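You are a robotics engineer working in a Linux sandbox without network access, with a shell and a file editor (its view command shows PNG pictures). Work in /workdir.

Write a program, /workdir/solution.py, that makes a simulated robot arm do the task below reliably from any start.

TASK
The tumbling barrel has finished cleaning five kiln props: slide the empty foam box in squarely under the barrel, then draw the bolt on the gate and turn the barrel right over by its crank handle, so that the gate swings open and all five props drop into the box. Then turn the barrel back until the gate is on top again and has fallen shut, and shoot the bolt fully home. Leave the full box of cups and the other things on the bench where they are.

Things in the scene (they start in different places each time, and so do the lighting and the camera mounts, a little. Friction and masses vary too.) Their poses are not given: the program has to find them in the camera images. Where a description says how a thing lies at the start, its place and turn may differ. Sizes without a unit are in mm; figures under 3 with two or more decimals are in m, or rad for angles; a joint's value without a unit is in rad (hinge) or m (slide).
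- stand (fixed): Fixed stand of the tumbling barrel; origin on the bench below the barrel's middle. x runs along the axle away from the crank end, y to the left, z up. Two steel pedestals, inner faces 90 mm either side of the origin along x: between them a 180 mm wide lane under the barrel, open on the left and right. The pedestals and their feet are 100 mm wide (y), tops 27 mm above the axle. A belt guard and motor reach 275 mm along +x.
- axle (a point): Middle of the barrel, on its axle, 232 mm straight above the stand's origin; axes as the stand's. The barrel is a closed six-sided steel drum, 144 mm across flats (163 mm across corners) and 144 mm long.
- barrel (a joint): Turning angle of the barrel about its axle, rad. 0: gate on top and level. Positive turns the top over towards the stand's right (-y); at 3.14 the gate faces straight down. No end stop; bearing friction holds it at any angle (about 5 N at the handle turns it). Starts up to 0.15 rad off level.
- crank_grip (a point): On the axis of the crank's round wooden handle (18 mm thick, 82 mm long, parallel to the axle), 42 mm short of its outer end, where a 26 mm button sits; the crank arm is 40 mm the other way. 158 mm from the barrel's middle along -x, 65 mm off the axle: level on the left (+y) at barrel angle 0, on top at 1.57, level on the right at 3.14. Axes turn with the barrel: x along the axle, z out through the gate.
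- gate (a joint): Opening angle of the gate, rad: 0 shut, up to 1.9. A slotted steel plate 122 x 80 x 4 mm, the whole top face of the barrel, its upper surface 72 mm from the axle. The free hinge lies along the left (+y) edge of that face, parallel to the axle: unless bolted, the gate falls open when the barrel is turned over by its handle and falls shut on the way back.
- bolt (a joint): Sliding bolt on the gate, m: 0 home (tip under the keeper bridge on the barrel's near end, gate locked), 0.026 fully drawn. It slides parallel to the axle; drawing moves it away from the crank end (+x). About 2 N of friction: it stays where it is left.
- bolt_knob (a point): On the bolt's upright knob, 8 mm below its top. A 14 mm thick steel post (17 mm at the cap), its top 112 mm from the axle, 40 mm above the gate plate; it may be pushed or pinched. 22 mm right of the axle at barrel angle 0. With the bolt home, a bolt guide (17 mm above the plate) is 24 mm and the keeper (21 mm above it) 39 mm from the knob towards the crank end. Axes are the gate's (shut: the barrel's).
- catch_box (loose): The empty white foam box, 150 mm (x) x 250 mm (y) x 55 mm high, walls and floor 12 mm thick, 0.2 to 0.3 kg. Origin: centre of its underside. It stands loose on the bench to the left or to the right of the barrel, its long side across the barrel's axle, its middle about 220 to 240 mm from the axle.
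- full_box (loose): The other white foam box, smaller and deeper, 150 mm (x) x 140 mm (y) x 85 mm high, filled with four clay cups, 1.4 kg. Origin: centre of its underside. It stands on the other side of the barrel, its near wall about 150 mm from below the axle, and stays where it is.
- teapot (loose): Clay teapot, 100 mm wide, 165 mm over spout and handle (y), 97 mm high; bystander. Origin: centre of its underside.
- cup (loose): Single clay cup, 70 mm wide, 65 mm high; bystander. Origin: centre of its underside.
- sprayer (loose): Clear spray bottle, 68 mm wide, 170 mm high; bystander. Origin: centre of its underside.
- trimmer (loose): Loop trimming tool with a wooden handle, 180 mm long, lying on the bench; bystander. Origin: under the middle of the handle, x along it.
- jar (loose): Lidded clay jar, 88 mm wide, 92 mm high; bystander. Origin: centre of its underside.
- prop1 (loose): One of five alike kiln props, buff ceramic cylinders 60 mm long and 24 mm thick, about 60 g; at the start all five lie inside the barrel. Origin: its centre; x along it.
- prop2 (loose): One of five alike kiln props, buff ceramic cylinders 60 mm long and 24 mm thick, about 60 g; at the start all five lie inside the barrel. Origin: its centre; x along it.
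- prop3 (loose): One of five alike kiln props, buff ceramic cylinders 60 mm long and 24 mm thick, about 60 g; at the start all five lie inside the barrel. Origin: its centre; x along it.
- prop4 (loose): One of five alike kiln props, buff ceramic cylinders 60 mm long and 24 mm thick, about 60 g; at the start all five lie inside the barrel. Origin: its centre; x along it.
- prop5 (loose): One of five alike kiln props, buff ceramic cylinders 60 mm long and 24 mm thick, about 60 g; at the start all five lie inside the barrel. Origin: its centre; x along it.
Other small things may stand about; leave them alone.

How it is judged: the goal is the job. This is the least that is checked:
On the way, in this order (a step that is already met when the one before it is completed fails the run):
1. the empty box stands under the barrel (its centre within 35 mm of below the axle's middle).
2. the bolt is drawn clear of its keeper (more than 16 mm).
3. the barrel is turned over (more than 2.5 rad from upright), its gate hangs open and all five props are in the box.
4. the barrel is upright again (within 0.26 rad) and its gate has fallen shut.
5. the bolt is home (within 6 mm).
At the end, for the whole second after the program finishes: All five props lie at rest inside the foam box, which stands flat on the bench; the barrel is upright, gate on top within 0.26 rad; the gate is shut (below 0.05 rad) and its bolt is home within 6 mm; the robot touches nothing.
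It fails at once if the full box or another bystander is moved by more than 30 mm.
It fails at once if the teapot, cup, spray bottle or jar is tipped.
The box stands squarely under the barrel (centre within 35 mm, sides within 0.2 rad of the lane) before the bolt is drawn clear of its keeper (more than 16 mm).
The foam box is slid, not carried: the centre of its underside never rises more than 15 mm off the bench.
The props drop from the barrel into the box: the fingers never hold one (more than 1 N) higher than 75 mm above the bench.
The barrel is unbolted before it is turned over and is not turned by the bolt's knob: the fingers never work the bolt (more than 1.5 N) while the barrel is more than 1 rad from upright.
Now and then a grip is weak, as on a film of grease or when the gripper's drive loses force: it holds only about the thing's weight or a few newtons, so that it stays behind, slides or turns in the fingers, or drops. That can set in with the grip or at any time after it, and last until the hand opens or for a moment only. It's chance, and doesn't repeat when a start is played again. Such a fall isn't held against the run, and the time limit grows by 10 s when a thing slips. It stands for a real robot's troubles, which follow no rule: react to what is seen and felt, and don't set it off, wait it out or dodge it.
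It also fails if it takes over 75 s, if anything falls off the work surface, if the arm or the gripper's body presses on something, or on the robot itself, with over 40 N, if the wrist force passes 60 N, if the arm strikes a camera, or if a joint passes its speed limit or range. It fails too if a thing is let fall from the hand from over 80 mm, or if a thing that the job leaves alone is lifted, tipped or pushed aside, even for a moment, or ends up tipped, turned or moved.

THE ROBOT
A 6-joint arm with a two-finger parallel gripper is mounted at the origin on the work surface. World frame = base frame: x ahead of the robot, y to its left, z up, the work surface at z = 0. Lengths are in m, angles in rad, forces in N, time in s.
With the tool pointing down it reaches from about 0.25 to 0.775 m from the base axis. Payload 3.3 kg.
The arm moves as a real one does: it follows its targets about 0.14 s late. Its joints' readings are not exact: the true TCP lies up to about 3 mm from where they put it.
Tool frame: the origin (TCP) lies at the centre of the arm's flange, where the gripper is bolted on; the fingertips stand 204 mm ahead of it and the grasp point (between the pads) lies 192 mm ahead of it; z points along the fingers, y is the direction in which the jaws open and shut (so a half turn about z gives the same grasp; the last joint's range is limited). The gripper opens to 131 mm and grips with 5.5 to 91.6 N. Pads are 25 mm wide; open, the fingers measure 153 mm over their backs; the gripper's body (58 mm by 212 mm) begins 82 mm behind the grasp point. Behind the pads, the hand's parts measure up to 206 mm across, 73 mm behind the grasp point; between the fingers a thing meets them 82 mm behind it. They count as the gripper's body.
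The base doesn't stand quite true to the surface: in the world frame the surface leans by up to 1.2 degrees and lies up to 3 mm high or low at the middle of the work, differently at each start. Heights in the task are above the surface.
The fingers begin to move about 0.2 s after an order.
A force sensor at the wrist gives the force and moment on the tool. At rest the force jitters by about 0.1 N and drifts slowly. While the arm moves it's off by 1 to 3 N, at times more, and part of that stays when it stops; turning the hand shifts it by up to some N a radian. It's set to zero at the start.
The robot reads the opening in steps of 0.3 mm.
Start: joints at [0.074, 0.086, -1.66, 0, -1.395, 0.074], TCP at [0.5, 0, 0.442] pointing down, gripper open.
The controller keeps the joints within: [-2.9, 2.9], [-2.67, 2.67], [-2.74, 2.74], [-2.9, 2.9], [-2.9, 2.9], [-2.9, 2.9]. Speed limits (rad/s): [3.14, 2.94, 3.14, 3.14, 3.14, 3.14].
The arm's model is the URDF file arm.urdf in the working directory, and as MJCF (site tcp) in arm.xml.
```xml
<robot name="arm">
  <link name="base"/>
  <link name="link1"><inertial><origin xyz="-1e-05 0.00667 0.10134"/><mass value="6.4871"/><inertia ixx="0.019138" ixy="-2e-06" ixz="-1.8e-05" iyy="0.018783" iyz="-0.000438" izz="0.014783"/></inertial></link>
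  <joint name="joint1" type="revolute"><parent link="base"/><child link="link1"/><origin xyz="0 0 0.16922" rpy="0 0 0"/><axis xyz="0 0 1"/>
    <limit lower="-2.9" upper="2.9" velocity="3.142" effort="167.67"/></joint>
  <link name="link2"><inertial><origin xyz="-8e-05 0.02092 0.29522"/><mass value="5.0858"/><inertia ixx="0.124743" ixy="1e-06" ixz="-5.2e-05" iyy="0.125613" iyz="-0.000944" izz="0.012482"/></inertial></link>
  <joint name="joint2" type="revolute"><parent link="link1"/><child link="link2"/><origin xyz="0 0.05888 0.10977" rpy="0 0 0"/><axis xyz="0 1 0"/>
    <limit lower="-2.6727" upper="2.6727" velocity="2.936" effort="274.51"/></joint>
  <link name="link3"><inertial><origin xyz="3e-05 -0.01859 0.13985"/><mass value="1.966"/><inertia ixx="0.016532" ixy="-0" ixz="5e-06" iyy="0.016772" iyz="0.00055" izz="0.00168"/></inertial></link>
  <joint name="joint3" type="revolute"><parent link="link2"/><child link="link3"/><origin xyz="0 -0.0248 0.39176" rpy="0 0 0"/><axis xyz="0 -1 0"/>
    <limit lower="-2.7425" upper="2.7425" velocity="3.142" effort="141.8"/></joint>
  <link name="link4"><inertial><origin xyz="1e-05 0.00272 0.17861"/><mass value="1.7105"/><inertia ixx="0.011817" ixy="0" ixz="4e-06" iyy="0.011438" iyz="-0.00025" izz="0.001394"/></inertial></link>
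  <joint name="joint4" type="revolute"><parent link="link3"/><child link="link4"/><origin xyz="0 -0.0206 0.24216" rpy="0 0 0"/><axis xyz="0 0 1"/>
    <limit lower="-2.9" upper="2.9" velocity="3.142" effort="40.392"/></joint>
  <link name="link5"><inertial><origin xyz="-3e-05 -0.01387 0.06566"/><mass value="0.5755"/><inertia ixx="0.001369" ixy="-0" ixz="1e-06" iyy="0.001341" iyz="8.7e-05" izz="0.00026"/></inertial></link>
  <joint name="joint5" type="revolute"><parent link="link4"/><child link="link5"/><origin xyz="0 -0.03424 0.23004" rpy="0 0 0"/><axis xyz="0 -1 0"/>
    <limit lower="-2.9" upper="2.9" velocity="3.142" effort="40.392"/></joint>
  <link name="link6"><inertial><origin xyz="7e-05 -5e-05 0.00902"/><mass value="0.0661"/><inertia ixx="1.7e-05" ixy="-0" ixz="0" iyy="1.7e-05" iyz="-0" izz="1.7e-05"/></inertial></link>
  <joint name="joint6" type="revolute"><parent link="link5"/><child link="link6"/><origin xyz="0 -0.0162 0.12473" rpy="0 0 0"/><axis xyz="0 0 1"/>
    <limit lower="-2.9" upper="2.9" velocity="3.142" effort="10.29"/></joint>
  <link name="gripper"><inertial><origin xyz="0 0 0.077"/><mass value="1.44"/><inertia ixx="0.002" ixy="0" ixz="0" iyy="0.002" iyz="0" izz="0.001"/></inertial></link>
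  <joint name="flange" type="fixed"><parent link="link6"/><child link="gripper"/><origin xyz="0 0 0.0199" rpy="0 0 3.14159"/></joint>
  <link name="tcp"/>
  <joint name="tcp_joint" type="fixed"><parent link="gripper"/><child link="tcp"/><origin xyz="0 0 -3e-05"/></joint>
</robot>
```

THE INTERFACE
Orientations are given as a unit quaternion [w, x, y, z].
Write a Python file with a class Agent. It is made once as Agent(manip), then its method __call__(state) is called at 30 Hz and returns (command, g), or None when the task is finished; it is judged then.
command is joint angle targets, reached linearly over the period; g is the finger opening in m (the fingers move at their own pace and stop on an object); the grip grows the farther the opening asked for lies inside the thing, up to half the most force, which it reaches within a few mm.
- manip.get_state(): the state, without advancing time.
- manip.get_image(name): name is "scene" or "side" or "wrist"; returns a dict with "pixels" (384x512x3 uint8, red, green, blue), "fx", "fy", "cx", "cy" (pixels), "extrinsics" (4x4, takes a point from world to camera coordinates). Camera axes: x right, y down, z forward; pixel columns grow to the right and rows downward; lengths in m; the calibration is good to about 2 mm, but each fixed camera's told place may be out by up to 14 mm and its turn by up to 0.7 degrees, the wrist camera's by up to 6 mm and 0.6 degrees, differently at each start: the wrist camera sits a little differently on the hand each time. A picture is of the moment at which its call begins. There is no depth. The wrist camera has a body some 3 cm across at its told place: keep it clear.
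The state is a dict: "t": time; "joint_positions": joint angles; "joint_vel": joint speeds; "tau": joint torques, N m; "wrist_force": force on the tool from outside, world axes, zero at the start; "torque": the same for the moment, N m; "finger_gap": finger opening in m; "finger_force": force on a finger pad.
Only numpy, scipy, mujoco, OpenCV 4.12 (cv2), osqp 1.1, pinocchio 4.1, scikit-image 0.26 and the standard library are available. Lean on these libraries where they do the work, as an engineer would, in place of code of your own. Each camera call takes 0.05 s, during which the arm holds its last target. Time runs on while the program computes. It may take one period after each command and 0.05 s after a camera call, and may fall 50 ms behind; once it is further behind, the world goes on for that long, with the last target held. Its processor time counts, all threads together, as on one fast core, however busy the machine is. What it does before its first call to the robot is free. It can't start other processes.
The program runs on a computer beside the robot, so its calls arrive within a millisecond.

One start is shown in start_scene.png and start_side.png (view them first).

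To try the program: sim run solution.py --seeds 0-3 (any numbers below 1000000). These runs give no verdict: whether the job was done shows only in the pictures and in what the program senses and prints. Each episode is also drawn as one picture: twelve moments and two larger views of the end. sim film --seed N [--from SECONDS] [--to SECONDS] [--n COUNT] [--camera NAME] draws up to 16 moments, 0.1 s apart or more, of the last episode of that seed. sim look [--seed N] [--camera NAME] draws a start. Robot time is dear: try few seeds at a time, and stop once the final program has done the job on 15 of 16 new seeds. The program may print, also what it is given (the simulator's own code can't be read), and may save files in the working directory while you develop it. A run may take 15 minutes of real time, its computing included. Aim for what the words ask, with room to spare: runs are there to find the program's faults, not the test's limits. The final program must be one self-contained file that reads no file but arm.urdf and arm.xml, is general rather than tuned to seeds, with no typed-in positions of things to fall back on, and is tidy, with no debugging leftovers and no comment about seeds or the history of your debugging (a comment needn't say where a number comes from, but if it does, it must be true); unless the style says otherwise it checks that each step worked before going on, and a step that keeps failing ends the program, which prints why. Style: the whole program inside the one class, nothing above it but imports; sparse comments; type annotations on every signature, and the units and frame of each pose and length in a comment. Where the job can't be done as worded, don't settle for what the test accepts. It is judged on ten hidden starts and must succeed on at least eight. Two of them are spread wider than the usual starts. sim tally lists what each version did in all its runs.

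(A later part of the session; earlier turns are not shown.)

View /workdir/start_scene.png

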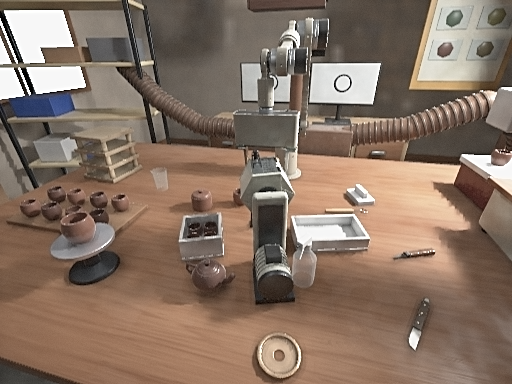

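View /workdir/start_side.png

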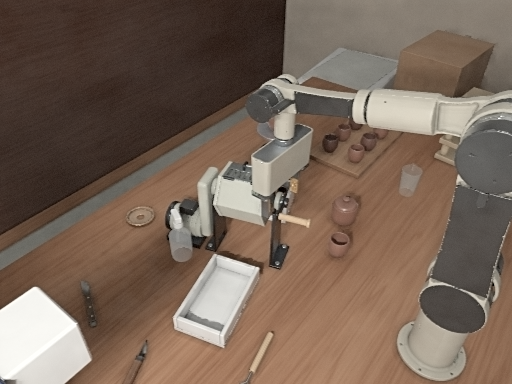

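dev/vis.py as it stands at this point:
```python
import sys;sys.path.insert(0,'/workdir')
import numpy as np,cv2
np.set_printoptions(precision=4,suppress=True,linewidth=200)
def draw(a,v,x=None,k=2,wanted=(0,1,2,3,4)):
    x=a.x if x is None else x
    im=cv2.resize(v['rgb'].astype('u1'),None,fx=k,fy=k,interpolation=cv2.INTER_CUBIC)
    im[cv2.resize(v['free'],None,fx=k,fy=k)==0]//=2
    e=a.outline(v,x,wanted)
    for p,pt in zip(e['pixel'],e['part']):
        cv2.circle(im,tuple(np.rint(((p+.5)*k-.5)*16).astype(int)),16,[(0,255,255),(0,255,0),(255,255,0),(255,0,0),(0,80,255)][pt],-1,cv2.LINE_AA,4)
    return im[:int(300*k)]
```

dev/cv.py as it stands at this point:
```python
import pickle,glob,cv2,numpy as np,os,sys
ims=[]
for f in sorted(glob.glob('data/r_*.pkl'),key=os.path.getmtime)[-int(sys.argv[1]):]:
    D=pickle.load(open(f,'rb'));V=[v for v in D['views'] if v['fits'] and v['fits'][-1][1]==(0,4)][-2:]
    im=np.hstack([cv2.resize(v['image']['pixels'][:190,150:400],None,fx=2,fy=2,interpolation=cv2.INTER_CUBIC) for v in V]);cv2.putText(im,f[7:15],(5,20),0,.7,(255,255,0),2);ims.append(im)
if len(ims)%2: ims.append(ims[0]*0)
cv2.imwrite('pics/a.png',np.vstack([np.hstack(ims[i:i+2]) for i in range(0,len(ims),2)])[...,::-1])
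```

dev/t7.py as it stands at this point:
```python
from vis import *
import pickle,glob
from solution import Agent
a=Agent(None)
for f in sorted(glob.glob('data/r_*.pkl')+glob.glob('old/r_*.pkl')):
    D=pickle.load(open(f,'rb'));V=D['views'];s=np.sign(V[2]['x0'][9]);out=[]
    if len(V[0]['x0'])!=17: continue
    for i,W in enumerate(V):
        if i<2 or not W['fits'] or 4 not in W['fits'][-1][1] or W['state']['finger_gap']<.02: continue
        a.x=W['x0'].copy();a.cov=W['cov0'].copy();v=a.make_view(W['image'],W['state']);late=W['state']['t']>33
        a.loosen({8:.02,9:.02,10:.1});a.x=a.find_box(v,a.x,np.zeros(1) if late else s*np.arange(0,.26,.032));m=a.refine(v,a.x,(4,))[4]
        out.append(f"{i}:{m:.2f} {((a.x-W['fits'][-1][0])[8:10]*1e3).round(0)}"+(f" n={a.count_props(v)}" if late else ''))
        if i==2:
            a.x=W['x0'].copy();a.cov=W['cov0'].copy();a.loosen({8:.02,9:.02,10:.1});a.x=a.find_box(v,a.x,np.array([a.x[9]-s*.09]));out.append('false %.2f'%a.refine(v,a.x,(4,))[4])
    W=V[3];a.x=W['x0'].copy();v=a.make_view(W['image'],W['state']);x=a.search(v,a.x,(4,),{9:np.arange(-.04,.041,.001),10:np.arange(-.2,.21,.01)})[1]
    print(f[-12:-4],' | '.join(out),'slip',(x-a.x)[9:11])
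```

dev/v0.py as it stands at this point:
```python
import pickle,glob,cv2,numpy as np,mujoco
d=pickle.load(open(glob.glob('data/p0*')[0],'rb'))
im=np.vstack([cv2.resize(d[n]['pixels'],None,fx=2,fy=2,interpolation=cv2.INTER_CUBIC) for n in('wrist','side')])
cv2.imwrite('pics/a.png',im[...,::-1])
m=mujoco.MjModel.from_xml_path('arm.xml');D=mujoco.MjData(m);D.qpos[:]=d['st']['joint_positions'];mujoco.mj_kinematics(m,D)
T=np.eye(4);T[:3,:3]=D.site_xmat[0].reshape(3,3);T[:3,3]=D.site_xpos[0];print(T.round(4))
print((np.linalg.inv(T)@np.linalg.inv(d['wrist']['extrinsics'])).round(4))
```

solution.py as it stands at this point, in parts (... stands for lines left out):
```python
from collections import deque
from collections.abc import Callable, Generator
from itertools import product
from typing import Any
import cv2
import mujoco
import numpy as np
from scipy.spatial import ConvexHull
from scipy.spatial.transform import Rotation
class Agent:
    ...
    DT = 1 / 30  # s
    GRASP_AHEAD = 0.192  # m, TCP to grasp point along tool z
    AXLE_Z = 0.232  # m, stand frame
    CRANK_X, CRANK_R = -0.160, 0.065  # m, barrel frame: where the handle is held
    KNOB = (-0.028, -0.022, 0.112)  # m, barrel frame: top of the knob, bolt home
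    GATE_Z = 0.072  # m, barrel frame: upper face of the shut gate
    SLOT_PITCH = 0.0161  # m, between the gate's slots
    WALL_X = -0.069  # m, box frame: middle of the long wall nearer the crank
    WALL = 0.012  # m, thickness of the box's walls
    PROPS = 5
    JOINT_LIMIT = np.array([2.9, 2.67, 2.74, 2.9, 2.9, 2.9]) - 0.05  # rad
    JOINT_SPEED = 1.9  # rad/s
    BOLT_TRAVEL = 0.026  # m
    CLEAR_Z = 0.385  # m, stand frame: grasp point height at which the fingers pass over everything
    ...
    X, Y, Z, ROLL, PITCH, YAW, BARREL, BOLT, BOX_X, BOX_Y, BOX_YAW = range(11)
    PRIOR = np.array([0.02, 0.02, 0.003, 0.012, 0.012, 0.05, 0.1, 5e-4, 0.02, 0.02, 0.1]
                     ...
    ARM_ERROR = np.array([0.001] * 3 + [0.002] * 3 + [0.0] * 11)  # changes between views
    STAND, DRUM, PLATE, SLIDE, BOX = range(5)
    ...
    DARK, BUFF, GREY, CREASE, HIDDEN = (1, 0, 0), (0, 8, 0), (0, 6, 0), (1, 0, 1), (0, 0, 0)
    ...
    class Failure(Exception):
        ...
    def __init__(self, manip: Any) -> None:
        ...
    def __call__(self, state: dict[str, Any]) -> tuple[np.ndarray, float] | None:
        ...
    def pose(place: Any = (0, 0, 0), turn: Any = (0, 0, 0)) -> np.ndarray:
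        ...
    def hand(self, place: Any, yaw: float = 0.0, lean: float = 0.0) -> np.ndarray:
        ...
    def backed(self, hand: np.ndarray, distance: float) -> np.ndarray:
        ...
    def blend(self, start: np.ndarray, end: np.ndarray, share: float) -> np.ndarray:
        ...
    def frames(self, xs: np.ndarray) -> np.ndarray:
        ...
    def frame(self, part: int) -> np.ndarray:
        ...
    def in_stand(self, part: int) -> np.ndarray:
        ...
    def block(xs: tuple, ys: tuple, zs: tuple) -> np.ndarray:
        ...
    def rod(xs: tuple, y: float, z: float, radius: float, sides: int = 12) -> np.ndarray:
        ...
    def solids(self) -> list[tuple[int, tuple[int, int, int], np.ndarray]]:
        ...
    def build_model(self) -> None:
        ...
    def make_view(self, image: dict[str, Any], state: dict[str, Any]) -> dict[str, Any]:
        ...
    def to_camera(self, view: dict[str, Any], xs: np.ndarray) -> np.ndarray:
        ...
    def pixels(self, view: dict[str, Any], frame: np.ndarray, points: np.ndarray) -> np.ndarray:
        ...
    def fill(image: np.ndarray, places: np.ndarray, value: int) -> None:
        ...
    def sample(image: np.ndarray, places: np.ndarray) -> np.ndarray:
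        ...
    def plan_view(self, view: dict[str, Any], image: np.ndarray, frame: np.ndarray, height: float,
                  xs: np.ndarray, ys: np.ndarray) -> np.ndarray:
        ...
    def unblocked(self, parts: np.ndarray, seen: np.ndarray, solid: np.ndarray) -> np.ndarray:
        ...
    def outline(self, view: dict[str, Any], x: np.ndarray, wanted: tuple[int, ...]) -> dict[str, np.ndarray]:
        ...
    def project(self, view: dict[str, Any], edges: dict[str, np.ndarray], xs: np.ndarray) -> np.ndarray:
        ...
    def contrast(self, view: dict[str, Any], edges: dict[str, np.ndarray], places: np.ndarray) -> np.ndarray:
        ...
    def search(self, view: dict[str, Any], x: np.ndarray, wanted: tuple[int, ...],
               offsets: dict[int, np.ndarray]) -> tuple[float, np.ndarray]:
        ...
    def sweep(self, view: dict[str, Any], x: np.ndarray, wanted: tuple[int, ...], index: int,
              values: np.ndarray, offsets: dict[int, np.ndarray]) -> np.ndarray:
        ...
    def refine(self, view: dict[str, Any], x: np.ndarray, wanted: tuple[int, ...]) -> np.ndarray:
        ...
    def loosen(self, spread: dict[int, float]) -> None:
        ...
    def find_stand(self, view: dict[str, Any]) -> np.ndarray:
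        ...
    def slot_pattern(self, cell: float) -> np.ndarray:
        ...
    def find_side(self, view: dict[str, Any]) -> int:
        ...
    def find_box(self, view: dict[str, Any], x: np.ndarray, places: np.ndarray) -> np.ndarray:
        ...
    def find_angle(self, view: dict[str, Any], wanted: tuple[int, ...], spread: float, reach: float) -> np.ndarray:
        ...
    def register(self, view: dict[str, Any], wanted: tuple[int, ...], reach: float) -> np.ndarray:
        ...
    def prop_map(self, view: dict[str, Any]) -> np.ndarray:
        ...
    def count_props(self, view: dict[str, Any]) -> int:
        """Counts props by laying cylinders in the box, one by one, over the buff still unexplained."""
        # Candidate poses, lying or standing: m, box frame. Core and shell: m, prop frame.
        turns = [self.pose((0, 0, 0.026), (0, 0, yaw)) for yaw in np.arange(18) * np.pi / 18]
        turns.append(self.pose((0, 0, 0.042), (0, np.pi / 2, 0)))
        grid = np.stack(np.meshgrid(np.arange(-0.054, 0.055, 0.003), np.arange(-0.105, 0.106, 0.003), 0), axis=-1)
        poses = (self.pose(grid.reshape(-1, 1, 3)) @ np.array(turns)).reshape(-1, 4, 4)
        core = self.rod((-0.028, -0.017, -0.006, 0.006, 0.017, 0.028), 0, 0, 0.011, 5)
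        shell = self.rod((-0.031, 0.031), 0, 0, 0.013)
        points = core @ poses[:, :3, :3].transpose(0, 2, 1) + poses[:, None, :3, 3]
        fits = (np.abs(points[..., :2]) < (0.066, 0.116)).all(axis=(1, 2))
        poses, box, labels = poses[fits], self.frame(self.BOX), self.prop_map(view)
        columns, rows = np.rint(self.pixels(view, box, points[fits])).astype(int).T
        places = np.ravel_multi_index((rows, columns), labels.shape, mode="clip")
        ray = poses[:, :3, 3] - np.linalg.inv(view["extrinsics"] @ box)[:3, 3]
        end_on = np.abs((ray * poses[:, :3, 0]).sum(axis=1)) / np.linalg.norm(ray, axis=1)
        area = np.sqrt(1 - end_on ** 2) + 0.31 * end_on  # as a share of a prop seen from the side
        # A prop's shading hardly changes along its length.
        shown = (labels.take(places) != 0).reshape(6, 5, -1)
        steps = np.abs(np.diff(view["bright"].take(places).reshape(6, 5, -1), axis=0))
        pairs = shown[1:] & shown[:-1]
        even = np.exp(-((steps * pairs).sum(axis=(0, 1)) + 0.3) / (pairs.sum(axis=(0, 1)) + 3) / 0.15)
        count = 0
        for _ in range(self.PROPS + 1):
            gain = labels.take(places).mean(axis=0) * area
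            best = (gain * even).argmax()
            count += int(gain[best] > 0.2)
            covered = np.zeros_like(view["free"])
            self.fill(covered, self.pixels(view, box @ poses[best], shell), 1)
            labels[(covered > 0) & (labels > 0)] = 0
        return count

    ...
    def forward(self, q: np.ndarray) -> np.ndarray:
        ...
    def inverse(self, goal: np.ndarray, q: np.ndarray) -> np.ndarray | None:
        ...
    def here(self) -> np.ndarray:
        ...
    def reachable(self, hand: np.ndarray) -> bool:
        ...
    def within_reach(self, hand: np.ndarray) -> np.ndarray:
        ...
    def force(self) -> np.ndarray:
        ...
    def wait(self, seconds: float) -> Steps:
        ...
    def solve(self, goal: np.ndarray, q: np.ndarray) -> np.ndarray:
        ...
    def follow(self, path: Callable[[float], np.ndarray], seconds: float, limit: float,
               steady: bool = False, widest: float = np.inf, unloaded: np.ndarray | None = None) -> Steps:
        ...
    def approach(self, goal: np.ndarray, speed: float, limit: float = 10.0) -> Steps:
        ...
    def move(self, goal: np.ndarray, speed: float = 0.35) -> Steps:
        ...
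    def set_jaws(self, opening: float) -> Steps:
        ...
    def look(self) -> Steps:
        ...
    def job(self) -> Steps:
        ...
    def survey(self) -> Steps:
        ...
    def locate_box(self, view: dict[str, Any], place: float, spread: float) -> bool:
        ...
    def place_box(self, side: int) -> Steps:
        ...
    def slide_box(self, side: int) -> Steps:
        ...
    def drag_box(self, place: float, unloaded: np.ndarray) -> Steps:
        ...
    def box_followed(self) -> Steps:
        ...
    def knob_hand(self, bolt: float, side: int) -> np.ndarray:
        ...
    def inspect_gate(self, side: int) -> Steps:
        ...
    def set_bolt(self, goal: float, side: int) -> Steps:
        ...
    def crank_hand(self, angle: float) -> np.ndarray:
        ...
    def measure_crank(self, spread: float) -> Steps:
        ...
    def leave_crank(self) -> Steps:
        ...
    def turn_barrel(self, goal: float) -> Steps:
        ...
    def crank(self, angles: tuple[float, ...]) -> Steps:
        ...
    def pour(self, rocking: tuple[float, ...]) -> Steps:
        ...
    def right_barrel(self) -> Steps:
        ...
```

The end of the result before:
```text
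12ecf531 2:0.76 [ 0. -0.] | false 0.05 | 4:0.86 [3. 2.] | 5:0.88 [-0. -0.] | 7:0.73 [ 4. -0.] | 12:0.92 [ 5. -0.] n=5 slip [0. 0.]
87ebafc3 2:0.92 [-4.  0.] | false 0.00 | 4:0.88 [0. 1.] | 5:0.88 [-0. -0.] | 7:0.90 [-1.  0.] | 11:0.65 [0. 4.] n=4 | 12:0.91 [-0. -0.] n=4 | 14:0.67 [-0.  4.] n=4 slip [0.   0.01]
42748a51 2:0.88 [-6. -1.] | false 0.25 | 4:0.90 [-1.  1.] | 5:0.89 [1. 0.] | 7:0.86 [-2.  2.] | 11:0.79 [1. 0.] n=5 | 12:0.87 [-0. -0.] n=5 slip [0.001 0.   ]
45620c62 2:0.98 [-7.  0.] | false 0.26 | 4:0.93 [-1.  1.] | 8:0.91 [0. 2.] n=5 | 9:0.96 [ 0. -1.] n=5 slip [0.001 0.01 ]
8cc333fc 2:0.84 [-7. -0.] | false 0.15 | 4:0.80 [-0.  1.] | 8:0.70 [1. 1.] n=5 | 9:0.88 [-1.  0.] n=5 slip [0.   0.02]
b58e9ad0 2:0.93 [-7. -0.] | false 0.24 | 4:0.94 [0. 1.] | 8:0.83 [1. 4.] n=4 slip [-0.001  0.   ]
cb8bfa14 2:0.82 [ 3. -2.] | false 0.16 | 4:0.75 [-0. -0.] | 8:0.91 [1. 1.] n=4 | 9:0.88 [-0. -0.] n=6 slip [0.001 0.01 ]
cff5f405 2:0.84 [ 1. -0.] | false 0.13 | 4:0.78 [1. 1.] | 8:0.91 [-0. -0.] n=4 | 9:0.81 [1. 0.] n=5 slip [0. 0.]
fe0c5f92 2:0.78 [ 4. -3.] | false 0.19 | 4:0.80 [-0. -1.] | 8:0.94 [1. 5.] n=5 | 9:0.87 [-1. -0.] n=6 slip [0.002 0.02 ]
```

```bash
cd /workdir; cat > dev/t8.py <<'E'
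from vis import *
import pickle,glob,re
src=open('solution.py').read()
src=src.replace("        count = 0\n        for _ in range(self.PROPS + 1):","        count = 0;self.G=[];self.C=[];self.L=labels.copy()\n        for _ in range(self.PROPS + 1):").replace("            labels[(covered > 0) & (labels > 0)] = 0\n","            labels[(covered > 0) & (labels > 0)] = 0;self.G.append(gain[best]);self.C.append(covered)\n")
for r in sys.argv[1:]:
    p,q=r.split('=>');assert p in src,p;src=src.replace(p,q)
exec(src);a=Agent(None);ims=[]
for f in sorted(glob.glob('data/r_*.pkl')+glob.glob('old/r_*.pkl')):
    D=pickle.load(open(f,'rb'));V=D['views'];out=[]
    if len(V[0]['x0'])!=17: continue
    for W in [W for W in V if W['fits'] and 4 in W['fits'][-1][1] and W['state']['t']>33][:2]:
        a.x=W['x0'].copy();a.cov=W['cov0'].copy();v=a.make_view(W['image'],W['state']);a.locate_box(v,0,0);a.count_props(v);out.append(np.sort(np.round(a.G,2))[::-1])
        im=v['rgb'].astype('u1');im[a.L<0]//=2
        for c,g in zip(a.C,a.G): cv2.drawContours(im,cv2.findContours(c,0,1)[0],-1,(255,0,0) if g>.2 else (0,255,255))
        ims.append(cv2.resize(im[10:170,180:340],None,fx=2,fy=2))
    print(f[-12:-4],*out)
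while len(ims)%6: ims.append(ims[0]*0)
cv2.imwrite('pics/a.png',np.vstack([np.hstack(ims[i:i+6]) for i in range(0,len(ims),6)])[...,::-1])
E
python dev/t8.py
```

View /workdir/pics/a.png

```text
12ecf531 [0.83 0.61 0.54 0.52 0.38 0.07]
87ebafc3 [1.04 0.62 0.62 0.38 0.07 0.03] [0.97 0.69 0.57 0.52 0.13 0.1 ]
42748a51 [0.96 0.96 0.95 0.71 0.41 0.17] [0.88 0.87 0.81 0.71 0.61 0.07]
45620c62 [0.88 0.42 0.42 0.34 0.34 0.07] [0.82 0.66 0.56 0.5  0.44 0.03]
8cc333fc [0.83 0.8  0.8  0.62 0.41 0.03] [0.87 0.69 0.62 0.61 0.55 0.1 ]
b58e9ad0 [1.03 0.77 0.57 0.45 0.1  0.03]
cb8bfa14 [0.8  0.74 0.74 0.4  0.07 0.  ] [0.74 0.7  0.62 0.47 0.4  0.2 ]
cff5f405 [0.95 0.61 0.54 0.38 0.14 0.1 ] [0.89 0.61 0.58 0.47 0.21 0.1 ]
fe0c5f92 [0.97 0.73 0.59 0.58 0.51 0.07] [0.77 0.76 0.73 0.59 0.37 0.21]
```

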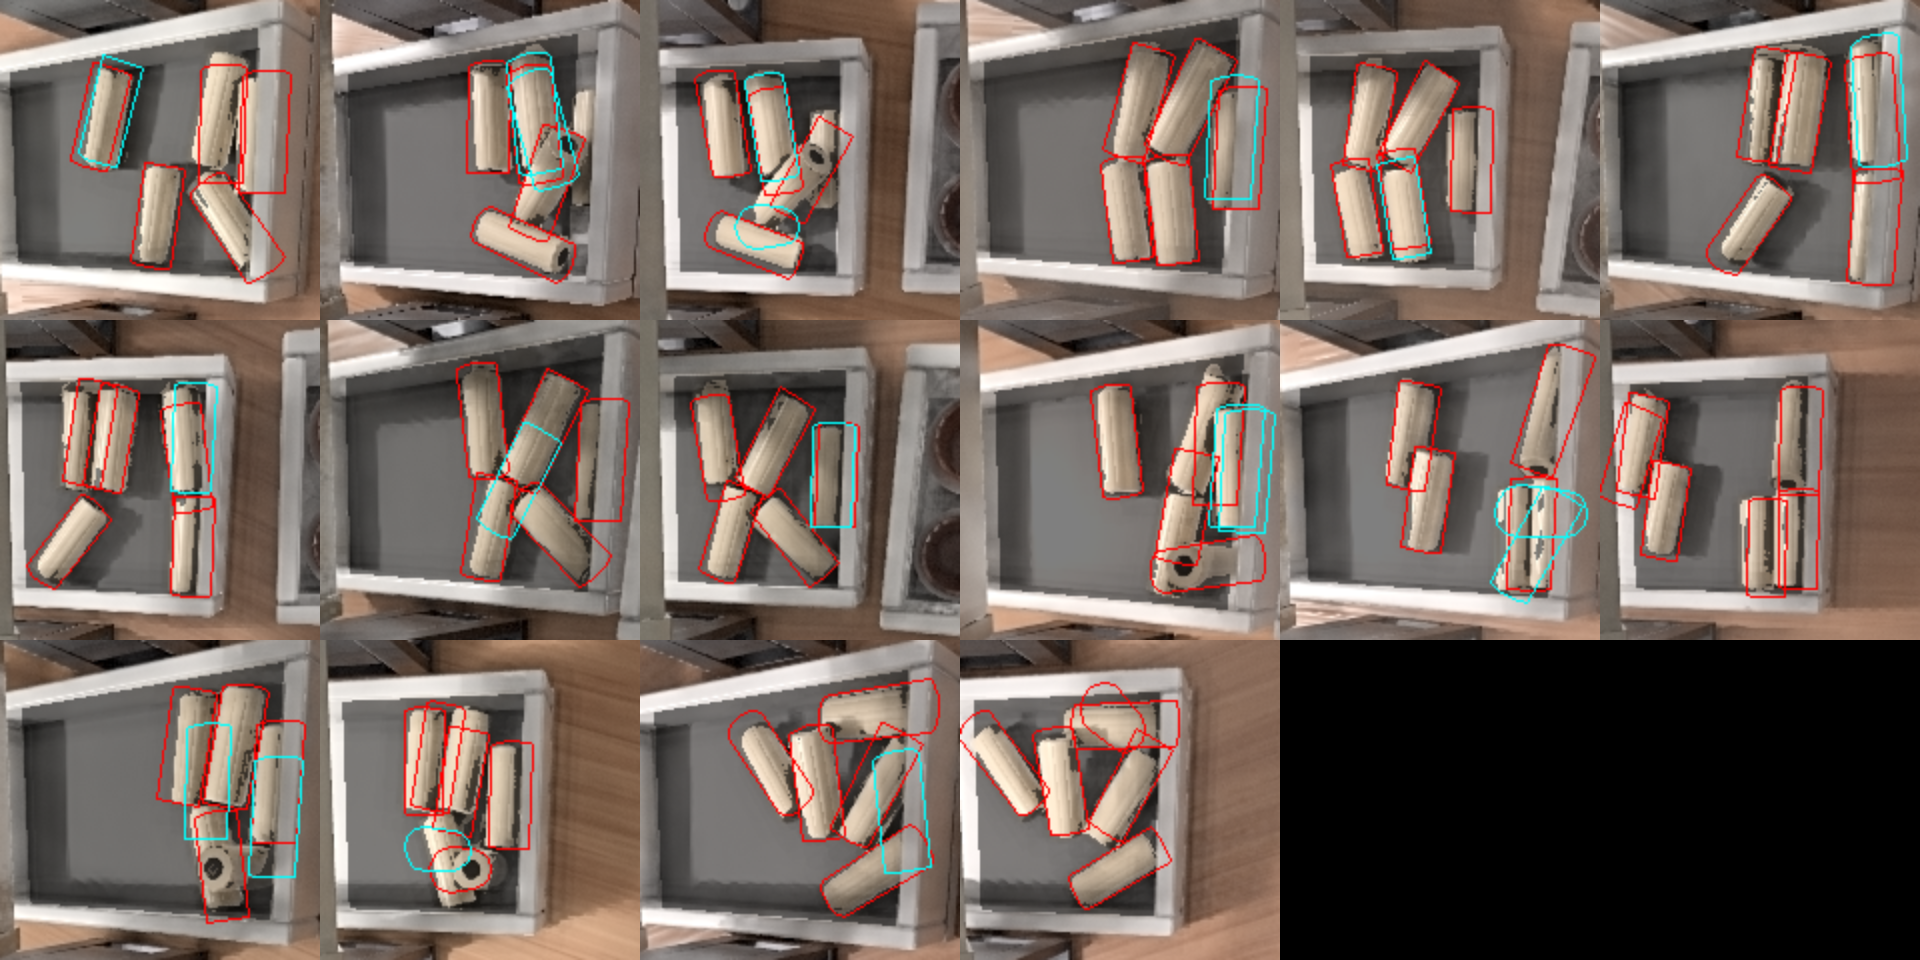

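```bash
cd /workdir; python - <<'E'
s=open('/workdir/solution.py').read()
a=s.index("        # A prop's shading hardly");b=s.index("            count += int(")
s=s[:a]+'''        steps = np.abs(np.diff(view["bright"].take(places).reshape(6, 5, -1), axis=0))
        count = 0
        for _ in range(self.PROPS + 1):
            values = labels.take(places)
            gain = values.mean(axis=0) * area
            # A prop's shading hardly changes along its length.
            fresh = (values != 0).reshape(6, 5, -1)
            pairs = fresh[1:] & fresh[:-1]
            rough = ((steps * pairs).sum(axis=(0, 1)) + 0.3) / (pairs.sum(axis=(0, 1)) + 3)
            best = (gain * np.exp(-rough / 0.15)).argmax()
'''+s[b:]
open('/workdir/solution.py','w').write(s)
E
python dev/t8.py; echo; python dev/t8.py '0.031, 0.031), 0, 0, 0.013=>0.030, 0.030), 0, 0, 0.012'; echo; python dev/t8.py 'rough / 0.15=>rough / 0.25';echo;  python dev/t8.py '& ~seam=>' 'np.where(prop, 1, -1).astype(np.float32)=>np.where(prop, 1, -1).astype(np.float32)*~(seam&prop)'
```

```text
12ecf531 [0.83 0.61 0.54 0.52 0.38 0.07]
87ebafc3 [1.04 0.62 0.62 0.28 0.07 0.03] [0.97 0.69 0.52 0.38 0.34 0.1 ]
42748a51 [0.96 0.96 0.95 0.71 0.41 0.17] [0.88 0.87 0.81 0.61 0.54 0.07]
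45620c62 [0.88 0.42 0.42 0.34 0.34 0.07] [0.82 0.66 0.56 0.5  0.44 0.03]
8cc333fc [0.83 0.8  0.8  0.62 0.41 0.07] [0.87 0.69 0.62 0.61 0.55 0.1 ]
b58e9ad0 [1.03 0.77 0.57 0.45 0.1  0.03]
cb8bfa14 [0.8  0.74 0.74 0.4  0.07 0.  ] [0.74 0.7  0.62 0.47 0.4  0.17]
cff5f405 [0.95 0.72 0.59 0.38 0.24 0.14] [0.89 0.61 0.58 0.47 0.21 0.17]
fe0c5f92 [0.97 0.73 0.59 0.58 0.51 0.07] [0.77 0.76 0.73 0.66 0.37 0.21]

12ecf531 [0.83 0.61 0.54 0.52 0.41 0.2 ]
87ebafc3 [1.04 0.62 0.55 0.51 0.1  0.05] [0.97 0.69 0.52 0.38 0.34 0.21]
42748a51 [0.99 0.96 0.95 0.95 0.41 0.34] [0.88 0.87 0.81 0.61 0.54 0.1 ]
45620c62 [0.88 0.42 0.42 0.34 0.34 0.07] [0.82 0.66 0.56 0.5  0.45 0.03]
8cc333fc [0.83 0.8  0.8  0.62 0.41 0.17] [0.87 0.69 0.62 0.61 0.59 0.2 ]
b58e9ad0 [1.03 0.77 0.62 0.57 0.14 0.07]
cb8bfa14 [0.8  0.74 0.74 0.37 0.17 0.1 ] [0.74 0.7  0.62 0.47 0.4  0.21]
cff5f405 [0.95 0.76 0.59 0.41 0.31 0.03] [0.89 0.61 0.47 0.41 0.28 0.24]
fe0c5f92 [0.97 0.73 0.62 0.59 0.51 0.1 ] [0.77 0.76 0.73 0.66 0.66 0.07]

12ecf531 [0.83 0.68 0.67 0.52 0.38 0.03]
87ebafc3 [1.04 0.69 0.62 0.38 0.07 0.03] [0.97 0.69 0.69 0.51 0.2  0.1 ]
42748a51 [0.96 0.96 0.95 0.88 0.41 0.17] [1.   0.81 0.75 0.71 0.61 0.07]
45620c62 [0.88 0.45 0.42 0.34 0.34 0.07] [0.82 0.66 0.56 0.5  0.44 0.03]
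8cc333fc [0.83 0.8  0.8  0.62 0.41 0.07] [0.87 0.69 0.62 0.61 0.55 0.1 ]
b58e9ad0 [1.03 0.77 0.57 0.45 0.1  0.03]
cb8bfa14 [0.94 0.8  0.62 0.4  0.07 0.  ] [0.74 0.7  0.62 0.58 0.4  0.07]
cff5f405 [0.95 0.72 0.59 0.38 0.24 0.14] [0.89 0.61 0.58 0.47 0.21 0.17]
fe0c5f92 [0.97 0.73 0.59 0.58 0.51 0.07] [0.77 0.76 0.73 0.66 0.63 0.03]

12ecf531 [0.78 0.74 0.61 0.56 0.24 0.2 ]
87ebafc3 [0.97 0.83 0.79 0.35 0.14 0.07] [1.   0.79 0.73 0.34 0.34 0.21]
42748a51 [0.99 0.89 0.65 0.64 0.51 0.41] [0.92 0.87 0.81 0.61 0.58 0.14]
45620c62 [0.98 0.56 0.42 0.41 0.33 0.28] [0.89 0.76 0.63 0.5  0.38 0.24]
8cc333fc [0.97 0.84 0.77 0.59 0.38 0.27] [0.85 0.76 0.73 0.61 0.44 0.27]
b58e9ad0 [0.96 0.8  0.64 0.48 0.23 0.07]
cb8bfa14 [0.77 0.74 0.74 0.48 0.07 0.07] [0.9  0.74 0.64 0.62 0.34 0.1 ]
cff5f405 [0.98 0.83 0.65 0.41 0.28 0.14] [0.81 0.78 0.61 0.55 0.2  0.17]
fe0c5f92 [0.97 0.73 0.62 0.52 0.49 0.1 ] [0.86 0.84 0.73 0.73 0.66 0.1 ]
```

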